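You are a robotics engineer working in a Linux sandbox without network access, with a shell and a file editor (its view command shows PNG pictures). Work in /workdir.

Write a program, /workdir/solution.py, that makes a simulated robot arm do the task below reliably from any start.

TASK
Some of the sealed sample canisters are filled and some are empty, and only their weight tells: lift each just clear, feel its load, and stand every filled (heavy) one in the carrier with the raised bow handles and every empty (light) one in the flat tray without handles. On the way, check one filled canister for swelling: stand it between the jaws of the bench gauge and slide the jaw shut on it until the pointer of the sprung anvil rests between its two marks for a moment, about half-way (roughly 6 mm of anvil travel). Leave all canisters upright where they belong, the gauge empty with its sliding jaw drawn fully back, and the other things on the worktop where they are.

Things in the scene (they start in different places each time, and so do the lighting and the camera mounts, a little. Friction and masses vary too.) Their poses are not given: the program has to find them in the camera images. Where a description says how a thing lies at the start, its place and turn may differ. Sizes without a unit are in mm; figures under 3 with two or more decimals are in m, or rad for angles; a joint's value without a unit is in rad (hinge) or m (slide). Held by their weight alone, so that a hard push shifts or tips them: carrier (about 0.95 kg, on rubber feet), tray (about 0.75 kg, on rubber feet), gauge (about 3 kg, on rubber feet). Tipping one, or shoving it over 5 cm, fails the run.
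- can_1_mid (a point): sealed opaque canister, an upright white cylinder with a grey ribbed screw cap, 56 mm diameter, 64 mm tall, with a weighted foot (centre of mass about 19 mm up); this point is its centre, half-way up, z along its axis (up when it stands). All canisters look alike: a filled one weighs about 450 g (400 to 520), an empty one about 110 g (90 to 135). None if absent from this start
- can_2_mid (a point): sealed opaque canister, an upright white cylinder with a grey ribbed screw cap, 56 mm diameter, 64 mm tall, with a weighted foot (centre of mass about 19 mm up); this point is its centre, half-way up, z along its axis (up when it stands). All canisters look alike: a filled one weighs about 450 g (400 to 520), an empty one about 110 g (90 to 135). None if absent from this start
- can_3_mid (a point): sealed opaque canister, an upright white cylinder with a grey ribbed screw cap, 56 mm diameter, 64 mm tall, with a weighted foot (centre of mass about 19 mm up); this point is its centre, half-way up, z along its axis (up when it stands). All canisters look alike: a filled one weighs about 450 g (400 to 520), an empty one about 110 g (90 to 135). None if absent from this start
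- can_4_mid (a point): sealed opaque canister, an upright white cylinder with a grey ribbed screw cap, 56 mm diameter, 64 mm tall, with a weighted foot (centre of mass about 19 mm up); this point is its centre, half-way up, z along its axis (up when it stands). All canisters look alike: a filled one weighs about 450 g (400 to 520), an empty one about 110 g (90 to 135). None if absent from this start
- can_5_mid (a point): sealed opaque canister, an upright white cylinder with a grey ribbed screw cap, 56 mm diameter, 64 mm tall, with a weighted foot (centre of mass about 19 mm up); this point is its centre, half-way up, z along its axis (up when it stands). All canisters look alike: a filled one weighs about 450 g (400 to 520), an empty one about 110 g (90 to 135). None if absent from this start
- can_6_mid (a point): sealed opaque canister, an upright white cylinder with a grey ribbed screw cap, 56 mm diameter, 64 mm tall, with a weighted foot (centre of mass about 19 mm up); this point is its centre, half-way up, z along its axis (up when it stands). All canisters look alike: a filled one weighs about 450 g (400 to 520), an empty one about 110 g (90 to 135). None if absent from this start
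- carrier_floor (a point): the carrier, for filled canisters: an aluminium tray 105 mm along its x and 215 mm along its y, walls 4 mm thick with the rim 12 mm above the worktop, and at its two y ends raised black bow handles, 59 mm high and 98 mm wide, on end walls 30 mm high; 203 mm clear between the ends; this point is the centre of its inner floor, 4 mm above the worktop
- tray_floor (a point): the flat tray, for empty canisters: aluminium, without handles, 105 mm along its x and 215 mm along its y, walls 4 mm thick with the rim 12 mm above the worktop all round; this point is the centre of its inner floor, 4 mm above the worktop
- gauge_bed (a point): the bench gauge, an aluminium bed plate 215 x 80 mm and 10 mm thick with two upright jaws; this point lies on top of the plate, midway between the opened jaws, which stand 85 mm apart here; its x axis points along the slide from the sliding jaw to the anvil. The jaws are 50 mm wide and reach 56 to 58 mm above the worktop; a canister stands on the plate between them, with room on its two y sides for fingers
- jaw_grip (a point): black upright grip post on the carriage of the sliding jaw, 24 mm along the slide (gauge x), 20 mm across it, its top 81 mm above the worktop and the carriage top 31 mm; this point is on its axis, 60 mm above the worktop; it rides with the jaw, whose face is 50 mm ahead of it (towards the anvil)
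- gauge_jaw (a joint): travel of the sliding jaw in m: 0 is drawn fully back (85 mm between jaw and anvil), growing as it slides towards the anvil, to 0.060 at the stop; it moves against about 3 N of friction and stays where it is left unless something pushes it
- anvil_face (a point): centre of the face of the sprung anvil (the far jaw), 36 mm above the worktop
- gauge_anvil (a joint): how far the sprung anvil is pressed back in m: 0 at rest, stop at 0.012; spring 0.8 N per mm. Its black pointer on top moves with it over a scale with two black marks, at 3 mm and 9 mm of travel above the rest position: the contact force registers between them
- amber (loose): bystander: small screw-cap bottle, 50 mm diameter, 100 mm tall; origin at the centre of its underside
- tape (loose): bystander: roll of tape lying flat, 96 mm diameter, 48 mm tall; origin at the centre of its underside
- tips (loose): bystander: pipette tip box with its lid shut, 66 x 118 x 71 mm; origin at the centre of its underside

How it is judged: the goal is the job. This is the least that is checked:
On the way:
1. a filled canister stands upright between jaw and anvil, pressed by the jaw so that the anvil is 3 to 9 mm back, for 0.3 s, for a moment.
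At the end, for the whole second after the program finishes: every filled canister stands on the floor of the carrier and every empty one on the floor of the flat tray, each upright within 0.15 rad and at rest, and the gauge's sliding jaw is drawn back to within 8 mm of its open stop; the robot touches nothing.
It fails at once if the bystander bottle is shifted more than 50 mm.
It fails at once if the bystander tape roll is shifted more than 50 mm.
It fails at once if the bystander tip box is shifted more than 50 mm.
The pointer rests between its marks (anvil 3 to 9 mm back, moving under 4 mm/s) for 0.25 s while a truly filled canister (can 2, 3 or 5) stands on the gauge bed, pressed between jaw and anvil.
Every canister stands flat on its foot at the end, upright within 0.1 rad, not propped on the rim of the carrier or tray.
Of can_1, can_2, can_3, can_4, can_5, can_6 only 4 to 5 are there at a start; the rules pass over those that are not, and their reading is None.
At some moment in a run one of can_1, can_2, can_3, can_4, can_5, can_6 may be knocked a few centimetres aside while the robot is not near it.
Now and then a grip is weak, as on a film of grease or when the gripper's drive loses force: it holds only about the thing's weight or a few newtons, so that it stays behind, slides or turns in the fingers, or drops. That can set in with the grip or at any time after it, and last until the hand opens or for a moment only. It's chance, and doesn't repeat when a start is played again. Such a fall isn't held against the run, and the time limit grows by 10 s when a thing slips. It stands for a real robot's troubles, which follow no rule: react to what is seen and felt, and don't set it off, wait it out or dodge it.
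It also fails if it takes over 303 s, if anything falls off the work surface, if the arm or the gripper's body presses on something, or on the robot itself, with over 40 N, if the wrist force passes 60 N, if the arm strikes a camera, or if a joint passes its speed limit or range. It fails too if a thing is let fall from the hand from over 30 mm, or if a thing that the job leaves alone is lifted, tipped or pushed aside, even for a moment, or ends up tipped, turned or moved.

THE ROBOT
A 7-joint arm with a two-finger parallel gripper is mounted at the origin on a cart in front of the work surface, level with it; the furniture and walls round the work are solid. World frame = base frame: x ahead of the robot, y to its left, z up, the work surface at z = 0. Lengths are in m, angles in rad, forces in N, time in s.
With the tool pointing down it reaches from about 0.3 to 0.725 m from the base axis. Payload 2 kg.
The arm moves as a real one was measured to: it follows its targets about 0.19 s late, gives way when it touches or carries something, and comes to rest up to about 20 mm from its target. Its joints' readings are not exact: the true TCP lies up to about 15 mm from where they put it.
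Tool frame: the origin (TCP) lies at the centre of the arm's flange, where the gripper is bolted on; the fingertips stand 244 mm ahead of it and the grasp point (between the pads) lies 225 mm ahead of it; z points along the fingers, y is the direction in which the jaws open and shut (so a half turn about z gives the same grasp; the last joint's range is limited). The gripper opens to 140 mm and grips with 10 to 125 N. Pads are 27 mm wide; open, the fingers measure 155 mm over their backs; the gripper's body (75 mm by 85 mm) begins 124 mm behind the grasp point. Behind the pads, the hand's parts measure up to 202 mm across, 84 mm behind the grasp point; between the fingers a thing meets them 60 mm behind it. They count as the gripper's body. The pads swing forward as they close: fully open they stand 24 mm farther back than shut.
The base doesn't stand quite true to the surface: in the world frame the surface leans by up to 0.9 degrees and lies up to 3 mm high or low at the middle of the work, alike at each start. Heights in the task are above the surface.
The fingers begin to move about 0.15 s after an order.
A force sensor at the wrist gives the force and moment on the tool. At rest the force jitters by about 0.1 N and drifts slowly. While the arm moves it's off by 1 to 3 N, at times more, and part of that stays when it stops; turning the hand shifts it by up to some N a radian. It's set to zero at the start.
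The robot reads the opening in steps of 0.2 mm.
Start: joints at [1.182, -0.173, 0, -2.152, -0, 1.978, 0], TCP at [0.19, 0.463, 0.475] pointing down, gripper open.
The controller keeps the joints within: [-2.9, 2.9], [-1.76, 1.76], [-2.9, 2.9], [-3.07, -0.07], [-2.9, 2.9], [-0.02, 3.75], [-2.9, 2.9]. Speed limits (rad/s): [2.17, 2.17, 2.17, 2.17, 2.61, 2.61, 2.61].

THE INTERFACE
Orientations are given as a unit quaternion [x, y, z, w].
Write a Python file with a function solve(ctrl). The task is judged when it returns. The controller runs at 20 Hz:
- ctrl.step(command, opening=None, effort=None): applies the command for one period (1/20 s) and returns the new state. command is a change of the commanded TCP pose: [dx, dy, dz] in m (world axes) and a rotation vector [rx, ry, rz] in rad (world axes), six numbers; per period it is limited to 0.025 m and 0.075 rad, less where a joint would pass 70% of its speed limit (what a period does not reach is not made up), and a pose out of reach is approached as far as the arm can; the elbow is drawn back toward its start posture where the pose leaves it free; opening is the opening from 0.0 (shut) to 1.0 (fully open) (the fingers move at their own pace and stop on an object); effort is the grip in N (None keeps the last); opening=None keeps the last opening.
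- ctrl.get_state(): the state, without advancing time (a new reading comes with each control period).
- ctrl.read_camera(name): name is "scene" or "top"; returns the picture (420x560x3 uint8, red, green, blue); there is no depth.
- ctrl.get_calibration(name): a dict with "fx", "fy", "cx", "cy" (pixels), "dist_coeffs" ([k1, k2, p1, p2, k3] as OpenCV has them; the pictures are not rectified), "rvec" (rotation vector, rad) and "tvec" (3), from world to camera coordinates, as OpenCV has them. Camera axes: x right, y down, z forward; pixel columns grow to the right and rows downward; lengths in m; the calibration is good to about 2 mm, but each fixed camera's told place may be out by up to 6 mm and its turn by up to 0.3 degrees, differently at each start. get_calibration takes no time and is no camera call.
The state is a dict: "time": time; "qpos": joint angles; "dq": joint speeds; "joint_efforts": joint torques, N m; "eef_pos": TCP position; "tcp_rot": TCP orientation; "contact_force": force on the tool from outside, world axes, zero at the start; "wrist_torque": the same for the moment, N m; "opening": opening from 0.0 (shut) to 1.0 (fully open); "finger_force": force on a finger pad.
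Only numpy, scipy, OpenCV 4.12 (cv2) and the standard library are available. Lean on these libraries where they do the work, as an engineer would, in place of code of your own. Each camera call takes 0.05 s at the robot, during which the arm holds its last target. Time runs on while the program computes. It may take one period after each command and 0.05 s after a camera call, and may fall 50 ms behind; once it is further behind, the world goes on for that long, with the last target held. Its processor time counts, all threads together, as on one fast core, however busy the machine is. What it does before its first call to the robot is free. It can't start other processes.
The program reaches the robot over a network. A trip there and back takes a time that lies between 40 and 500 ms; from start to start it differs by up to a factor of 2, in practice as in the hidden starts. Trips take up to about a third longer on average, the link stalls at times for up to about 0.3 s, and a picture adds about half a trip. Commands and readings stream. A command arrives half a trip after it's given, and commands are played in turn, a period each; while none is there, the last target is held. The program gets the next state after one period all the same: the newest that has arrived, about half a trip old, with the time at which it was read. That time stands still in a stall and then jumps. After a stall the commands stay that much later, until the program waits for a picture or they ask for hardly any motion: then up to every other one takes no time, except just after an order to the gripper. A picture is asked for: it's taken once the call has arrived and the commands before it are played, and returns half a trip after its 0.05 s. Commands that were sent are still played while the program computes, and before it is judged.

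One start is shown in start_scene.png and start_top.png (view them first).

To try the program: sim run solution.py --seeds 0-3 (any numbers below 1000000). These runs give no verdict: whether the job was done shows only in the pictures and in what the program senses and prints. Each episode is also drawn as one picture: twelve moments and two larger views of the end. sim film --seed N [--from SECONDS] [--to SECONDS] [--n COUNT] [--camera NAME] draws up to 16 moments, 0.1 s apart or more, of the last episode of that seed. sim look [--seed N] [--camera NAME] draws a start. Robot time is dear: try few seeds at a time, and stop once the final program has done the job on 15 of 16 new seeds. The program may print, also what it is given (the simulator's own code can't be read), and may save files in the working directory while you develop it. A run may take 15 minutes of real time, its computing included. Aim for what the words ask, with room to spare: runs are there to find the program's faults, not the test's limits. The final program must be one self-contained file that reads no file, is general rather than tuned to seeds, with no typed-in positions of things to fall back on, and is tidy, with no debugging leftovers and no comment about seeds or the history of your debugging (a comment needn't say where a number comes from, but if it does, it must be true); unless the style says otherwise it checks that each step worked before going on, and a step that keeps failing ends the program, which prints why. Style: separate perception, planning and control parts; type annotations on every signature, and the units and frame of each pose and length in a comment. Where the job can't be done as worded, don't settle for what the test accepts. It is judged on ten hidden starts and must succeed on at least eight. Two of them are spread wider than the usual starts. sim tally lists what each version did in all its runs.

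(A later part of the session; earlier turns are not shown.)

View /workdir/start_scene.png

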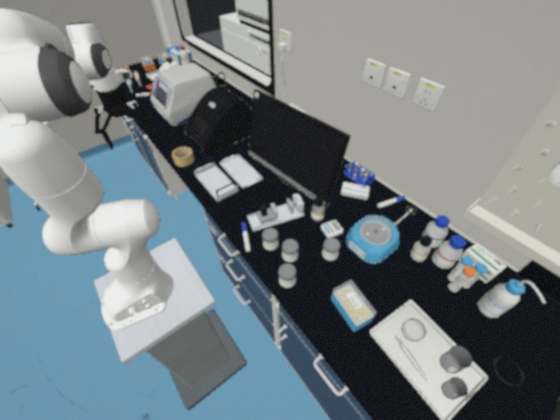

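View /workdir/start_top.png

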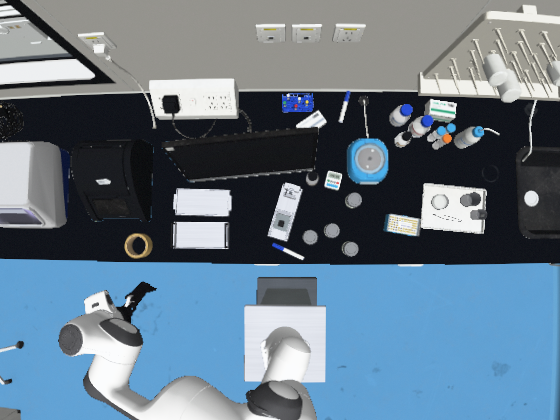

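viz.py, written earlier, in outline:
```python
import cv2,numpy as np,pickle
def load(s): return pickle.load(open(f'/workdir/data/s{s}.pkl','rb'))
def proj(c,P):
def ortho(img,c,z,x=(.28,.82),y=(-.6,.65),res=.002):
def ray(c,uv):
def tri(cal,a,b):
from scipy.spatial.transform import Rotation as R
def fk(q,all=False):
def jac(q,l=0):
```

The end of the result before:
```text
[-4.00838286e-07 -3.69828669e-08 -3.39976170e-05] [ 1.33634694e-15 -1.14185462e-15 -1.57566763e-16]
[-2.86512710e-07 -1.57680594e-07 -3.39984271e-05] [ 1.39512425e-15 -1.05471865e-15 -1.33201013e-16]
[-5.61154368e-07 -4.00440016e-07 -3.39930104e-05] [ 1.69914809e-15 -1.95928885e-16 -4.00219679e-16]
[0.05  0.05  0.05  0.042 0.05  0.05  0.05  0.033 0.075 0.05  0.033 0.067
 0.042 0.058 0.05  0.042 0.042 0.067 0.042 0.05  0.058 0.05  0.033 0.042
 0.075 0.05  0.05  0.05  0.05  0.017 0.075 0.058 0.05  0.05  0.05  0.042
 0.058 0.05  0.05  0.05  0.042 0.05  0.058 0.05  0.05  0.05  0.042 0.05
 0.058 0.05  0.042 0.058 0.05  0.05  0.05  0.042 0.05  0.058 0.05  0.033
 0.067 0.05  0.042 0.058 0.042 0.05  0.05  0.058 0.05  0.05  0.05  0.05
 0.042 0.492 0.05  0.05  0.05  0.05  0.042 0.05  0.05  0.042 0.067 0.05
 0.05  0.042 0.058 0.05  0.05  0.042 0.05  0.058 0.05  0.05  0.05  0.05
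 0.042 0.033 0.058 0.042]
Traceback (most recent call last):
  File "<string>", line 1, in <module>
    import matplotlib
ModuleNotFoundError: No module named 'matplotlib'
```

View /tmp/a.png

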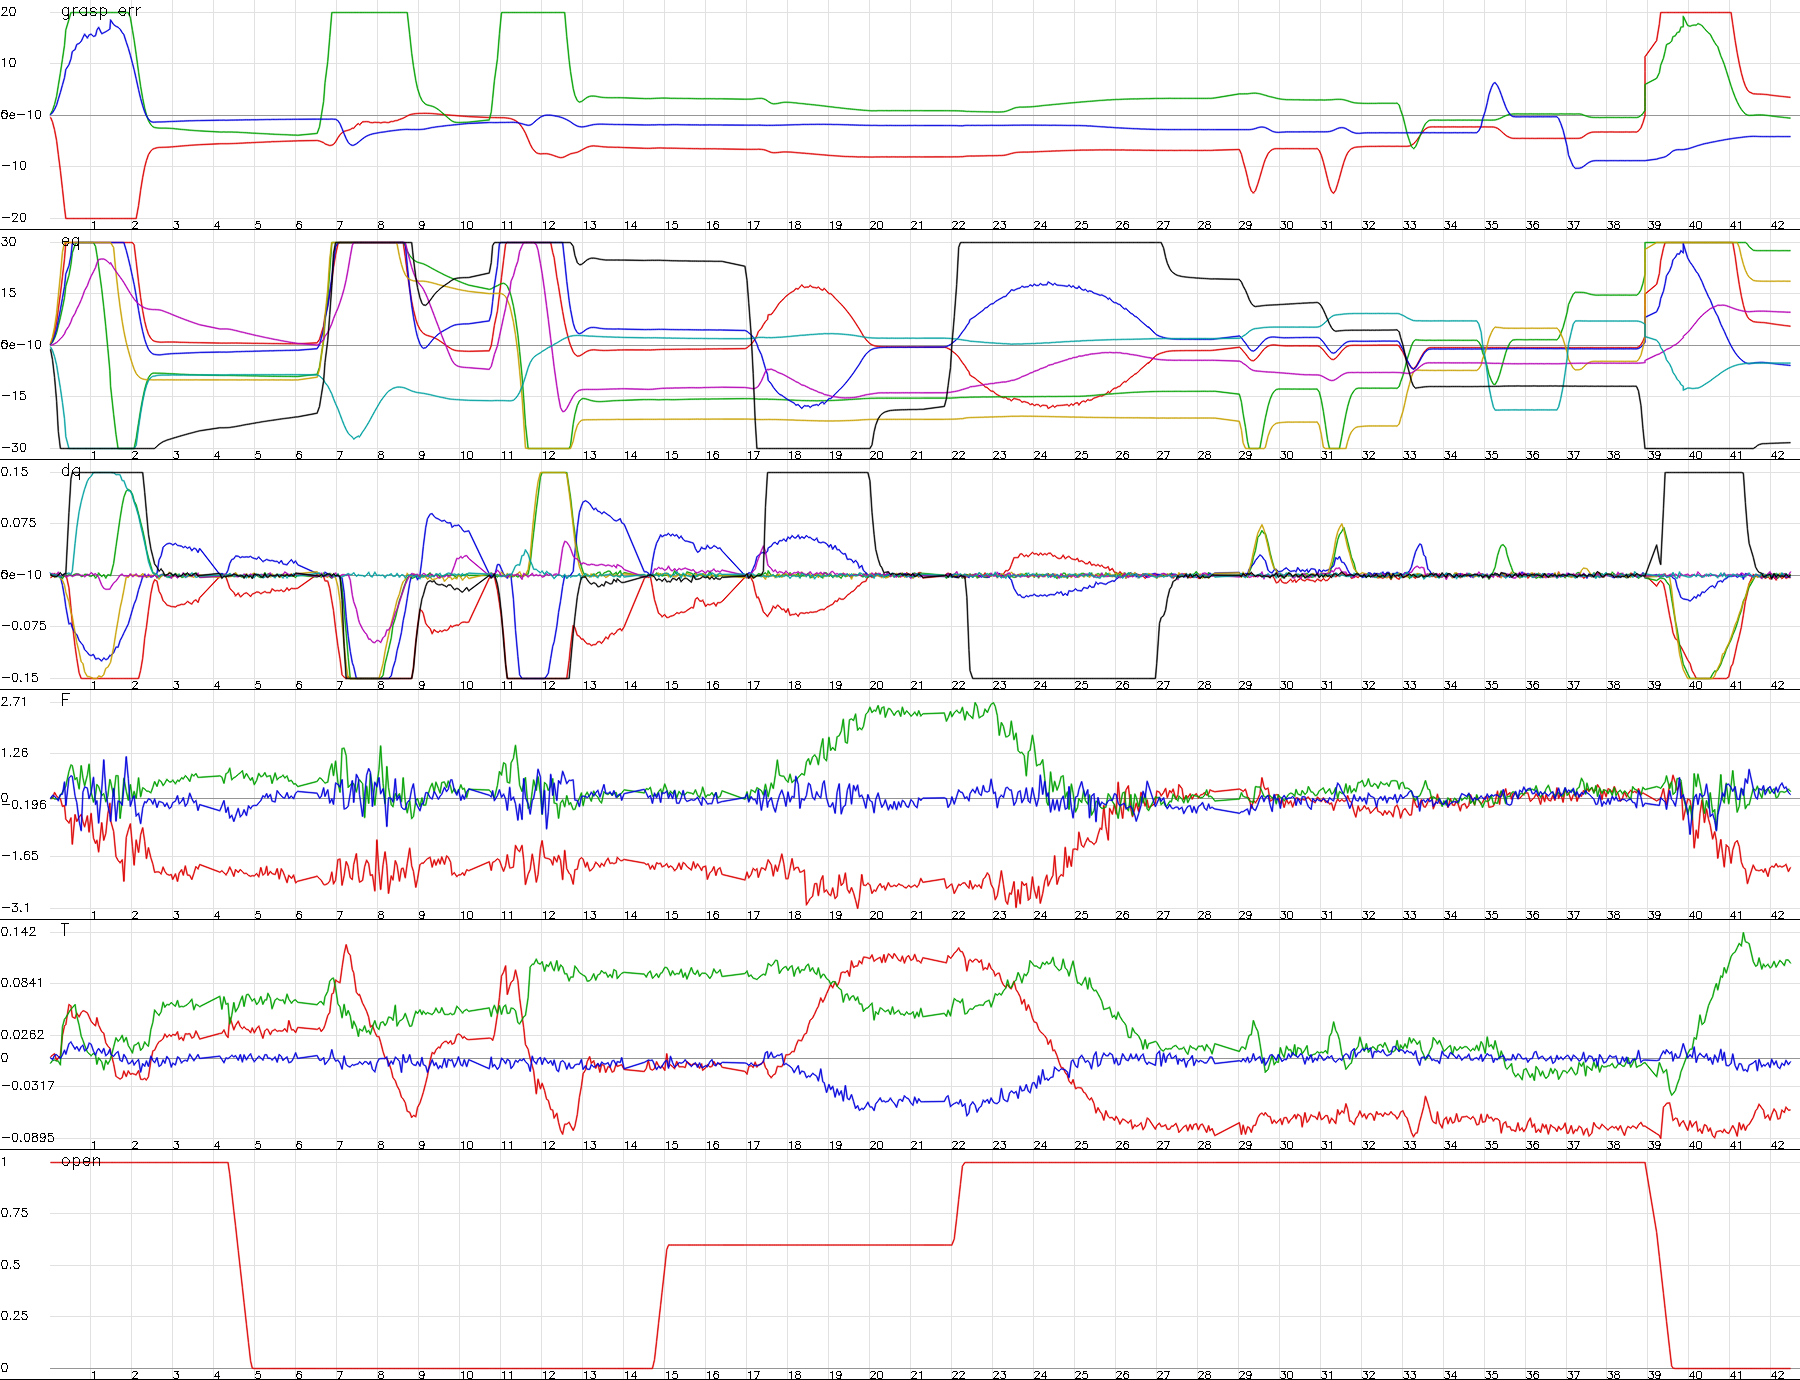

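```bash
cd /workdir; cat > ex2.py <<'E'
import numpy as np, pickle, time
from scipy.spatial.transform import Rotation as R
def down(yaw,pitch=0,roll=0): return R.from_rotvec([roll,-pitch,0])*R.from_euler('z',yaw)*R.from_euler('x',np.pi)
def solve(ctrl):
    s=ctrl.get_state(); log=[]; pics=[]
    bg={n:[ctrl.read_camera(n) for i in range(2)] for n in('top','scene')}
    C={'p':s['eef_pos'].copy(),'r':R.from_quat(s['tcp_rot'])}
    def step(dp=np.zeros(3),dr=np.zeros(3),o=None):
        C['p']=C['p']+dp; C['r']=R.from_rotvec(dr)*C['r']
        s=ctrl.step(np.r_[dp,dr],o); log.append((C['p'].copy(),C['r'].as_quat(),s)); return s
    def go(p,r,o=None,v=.25,pic=True):
        p=np.array(p)-r.apply([0,0,.244]); dp=p-C['p']; dr=(r*C['r'].inv()).as_rotvec()
        n=int(max(np.linalg.norm(dp)/v,np.linalg.norm(dr)/.8,.3)*1.5*20)
        t=np.linspace(0,1,n+1); w=np.diff(3*t*t-2*t**3)
        for k in w: step(dp*k,dr*k,o)
        for i in range(12): s=step()
        if pic:
            im={n:ctrl.read_camera(n) for n in('top','scene')}
            for i in range(2): s=step()
            pics.append((s,im))
    go([.2,.30,.35],down(1.57,0,-.7),.5)
    go([.2,.30,.35],down(1.57,0,-.7),0)
    go([.44,.25,.12],down(0,.4),0)
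    go([.44,.25,.05],down(0,.4),0)
    go([.44,.25,.05],down(-1.57,.4),0)
    go([.44,.25,.05],down(-1.57,0),0)
    go([.44,.25,.04],down(0,0),0)
    go([.53,.25,.05],down(0,0),0)
    go([.53,.25,.05],down(0,.4),0)
    for p in ([.53,.25,.10],[.48,.25,.10],[.48,.2,.10],[.48,.2,.05],[.53,.25,.05],[.53,.25,.13]): go(p,down(0,0),v=.04 if p[2]!=.1 or p[0]<.5 else .2,pic=False)
    go([.53,-.03,.12],down(0,.4))
    go([.26,-.30,.14],down(0,.4))
    go([.27,-.32,.05],down(-.8,.4))
    go([.27,-.42,.05],down(0,0))
    go([.24,-.42,.05],down(-1.57,0))
    pickle.dump({'bg':bg,'log':log,'pics':pics,'cal':{n:ctrl.get_calibration(n) for n in('top','scene')}},open('/workdir/data/ex2.pkl','wb'))
E
sim run ex2.py --seeds 1; python3 -c "
from viz import *
d=pickle.load(open('data/ex2.pkl','rb'))
rows=[]
for n in ('scene','top'):
  L=[]
  for s,im in d['pics']+d['pics'][-1:]:
    r=R.from_quat(s['tcp_rot']);P=s['eef_pos']+r.apply([[0,0,.12],[0,0,.244],[0,0,.2]]);uv=proj(d['cal'][n],P)
    c=uv[2].round().astype(int);p=np.pad(im[n],((40,40),(40,40),(0,0)))[c[1]:c[1]+80,c[0]:c[0]+80]
    p=(255*(p/255.)**.7).astype(np.uint8)
    p=cv2.resize(p,None,fx=4,fy=4,interpolation=cv2.INTER_CUBIC)
    for u in uv[:2]: cv2.circle(p,tuple(((u-c+40.5)*4).astype(int)),2,(255,0,0),-1)
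    L.append(p)
  rows+= [np.hstack(L[i:i+5]) for i in (0,5,10)]
cv2.imwrite('/tmp/a.png',np.vstack(rows)[...,::-1])
"
```

View /tmp/a.png

```text
seed 1: ran (57.51 s, 0.05 s of it while the program computed)
  peaks (forces smoothed over 0.04 s; joint_speed as a share of its limit): {'wrist_N': 1.79, 'joint_speed': 0.65}
seed 1 drawn, picture: /workdir/pics/film_28_1.png
1 run
```

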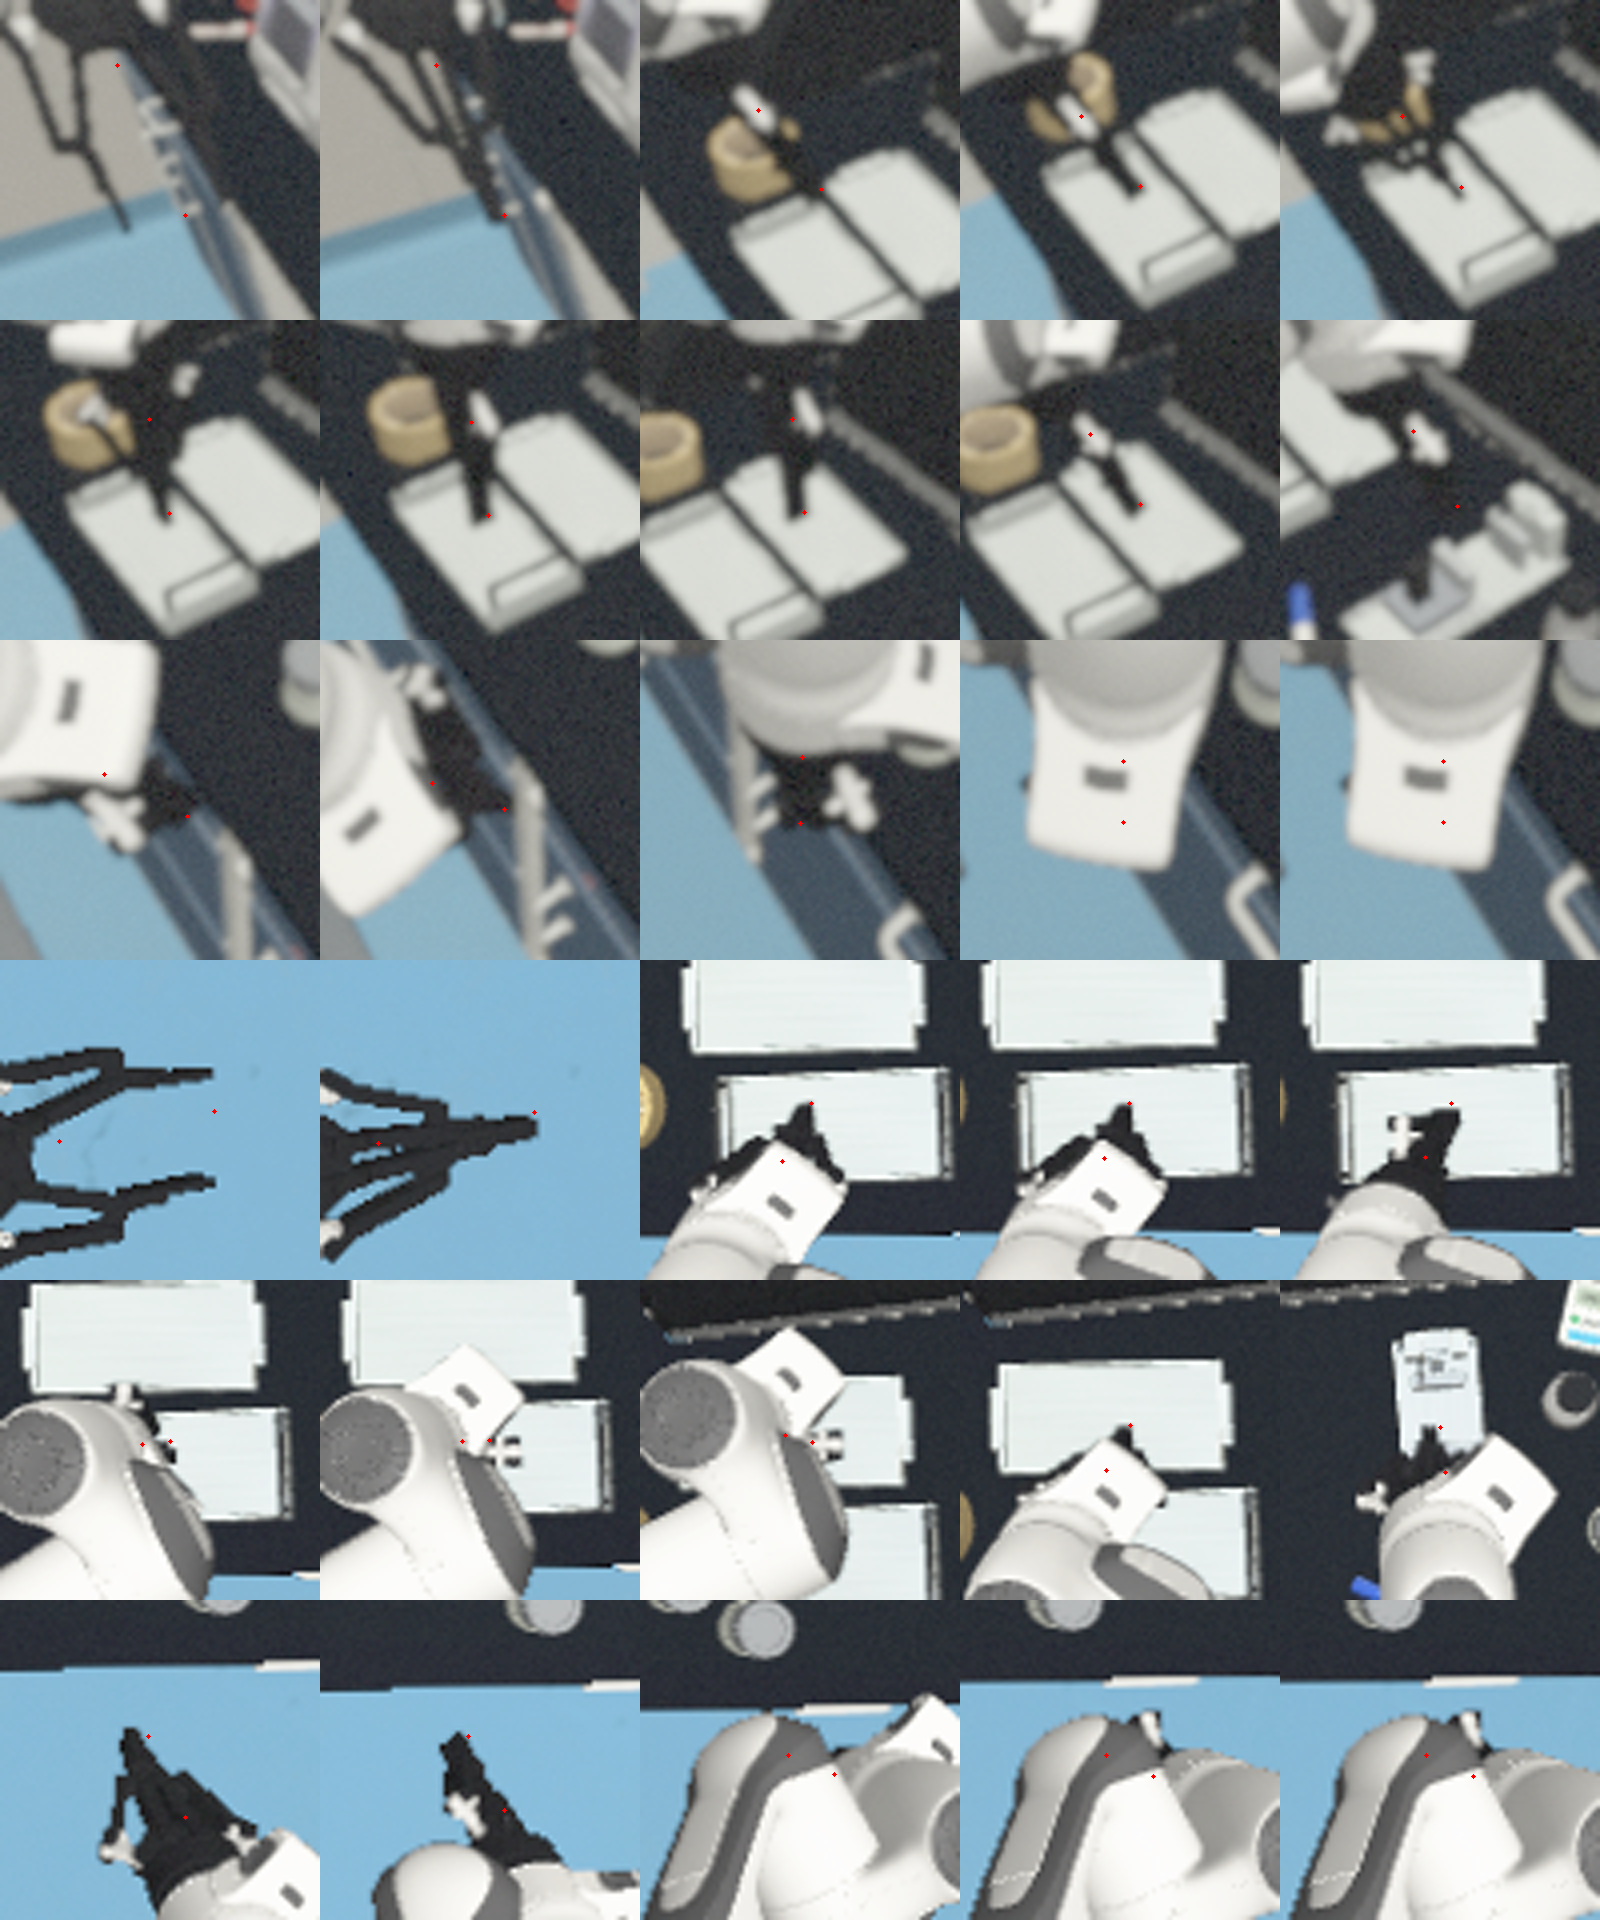

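```bash
cd /workdir; cat > idn.py <<'E'
from viz import *
Kq=np.diag([40,30,50,25,35,25,10.]);Kx=np.diag([750,750,750,15,15,15.])
d=pickle.load(open('data/ex2.pkl','rb'))
L=d['log'];t=np.array([s['time'] for _,_,s in L])
lag=3
out=[];E=[]
for i in range(lag,len(L)):
    p,r,_=L[i-lag];s=L[i][2]
    e=np.r_[p-s['eef_pos'],(R.from_quat(r)*R.from_quat(s['tcp_rot']).inv()).as_rotvec()]
    J=jac(s['qpos']);eq=np.linalg.pinv(J)@e
    out.append(Kq@eq+J.T@Kx@e);E.append(e)
out=np.array(out);dq=np.array([s['dq'] for *_,s in L[lag:]]);t=t[lag:]
m=(t>24)&(t<46)
P={f'j{j+1}':np.c_[np.clip(out[m,j],-4,4),np.clip(dq[m,j]*20,-4,4)] for j in range(7)}
plot(t[m],P,'/tmp/a.png',H=200)
E
python3 idn.py
cat > tipfit.py <<'E'
from viz import *
from scipy.optimize import least_squares
def tipfit(img,bg,cal,pos,rot,show=None,up=5,search=9,tipw=.0065,topw=.012):
    body=np.array([[sx*.0135,sy*w,z] for sx in(-1,1) for sy in(-1,1) for w,z in((tipw,.244),(topw,.18))])
    tip=proj(cal,(pos+rot.apply([0,0,.244]))[None])[0]
    poly=proj(cal,pos+rot.apply(body))-tip
    rad=6
    n=rad*up;hull=cv2.convexHull(((poly*up+n)*16).astype(np.int32))
    T=np.zeros((2*n+1,2*n+1),np.uint8);cv2.fillConvexPoly(T,hull,255,cv2.LINE_AA,4);T=cv2.GaussianBlur(T.astype(np.float32)/255,(0,0),.6*up)
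    axis=proj(cal,(pos+rot.apply([0,0,.2]))[None])[0]-tip
    M=np.zeros_like(T);cv2.circle(M,(n,n),n,1,-1)
    N=(rad+search)*up
    A=np.array([[1/up,0,tip[0]-N/up],[0,1/up,tip[1]-N/up]])
    w=lambda im:cv2.warpAffine(im.astype(np.float32).mean(2),A,(2*N+1,)*2,flags=cv2.INTER_LINEAR|cv2.WARP_INVERSE_MAP)
    I,B=w(img)-20,w(bg)-20
    c=lambda a,b:cv2.matchTemplate(a,b,cv2.TM_CCORR)
    # gain over 'no finger'
    D=B-I
    cost=(c(D*D,M)-2*c(D*B,M*T)+c(B*B,M*T*T))/(c(B*B,M*T)+1)
    j,i=np.unravel_index(np.argmin(cost),cost.shape)
    sh=(np.array([i,j])-search*up)/up
    if show is not None:
        v=cv2.cvtColor(np.clip(I+20,0,255).astype(np.uint8),cv2.COLOR_GRAY2BGR);v=cv2.resize(v,None,fx=2,fy=2)
        cv2.polylines(v,[cv2.convexHull((((poly+sh)*up+N+.25)*32).astype(np.int32))],True,(0,0,255),1,cv2.LINE_AA,4);cv2.putText(v,f'{cost.min():.3f}',(5,20),0,.6,(0,200,0),2);show.append(v)
    return tip+sh,sh,cost.min()
if __name__=='__main__':
    d=pickle.load(open('data/ex2.pkl','rb'));S=[];obs=[]
    for n,ids in (('top',[1,2,3,4,8,9,10,11]),('scene',[3,4,5,6,7,8])):
        for k in ids:
            s,im=d['pics'][k]
            uv,sh,c=tipfit(im[n],np.mean(d['bg'][n],0),d['cal'][n],s['eef_pos'],R.from_quat(s['tcp_rot']),S);print(n,k,sh,c)
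            obs.append((n,s['qpos'],uv))
    S.append(S[-1]);cv2.imwrite('/tmp/b.png',np.vstack([np.hstack(S[i:i+5]) for i in(0,5,10)]))
    def res(x):
        r=[]
        for n,q,uv in obs:
            T=fk(q+x[:7]);P=T[:3,3]+.244*T[:3,2];e=x[7:13] if n=='top' else x[13:]
            c=d['cal'][n];o=-cv2.Rodrigues(c['rvec'])[0].T@c['tvec']
            r+=list((proj(c,(R.from_rotvec(e[3:]).apply(P-o)+o+e[:3])[None])[0]-uv)/.3)
        return np.r_[r,x/np.r_[[.008]*7,[.003]*3,[.0025]*3,[.003]*3,[.0025]*3]]
    f=least_squares(res,np.zeros(19));print((f.x*1e3).round(1));print((f.fun[:-19]*.3).reshape(-1,2).round(2))
E
python3 tipfit.py
```

View /tmp/a.png

View /tmp/b.png

```text
top 1 [-2.2  3.2] 0.014127364
top 2 [-1.   3.8] 0.0344881
top 3 [-0.8  3.4] 0.04042532
top 4 [-1.4  3.2] 0.009178127
top 8 [0.2 1.6] 0.2851195
top 9 [-3.   3.6] 0.04406231
top 10 [-5.   1.6] 0.023784846
top 11 [-4.  2.] 0.032466006
scene 3 [-1.4  1. ] 0.08490123
scene 4 [-2.2  0. ] 0.10472102
scene 5 [-1.8  0. ] 0.072228305
scene 6 [-1.6  0.4] 0.08182742
scene 7 [-1.8  0.4] 0.09228629
scene 8 [-1.4  1. ] 0.086727194
[ 11.7   7.5 -12.4  -6.3  12.2  -1.9  -0.   -3.3   5.1   1.4   2.3   2.
  -1.1  -0.4   3.    2.6   3.2  -0.    0.7]
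[[ 0.3  -0.05]
 [-0.2  -0.65]
 [-0.12 -0.42]
 [ 0.44 -0.21]
 [-0.9   1.34]
 [ 0.64 -0.18]
 [ 0.07 -0.15]
 [-0.16  0.27]
 [-0.14 -0.46]
 [ 0.64  0.52]
 [-0.12  0.4 ]
 [-0.32 -0.02]
 [-0.05  0.04]
 [ 0.08 -0.35]]
```

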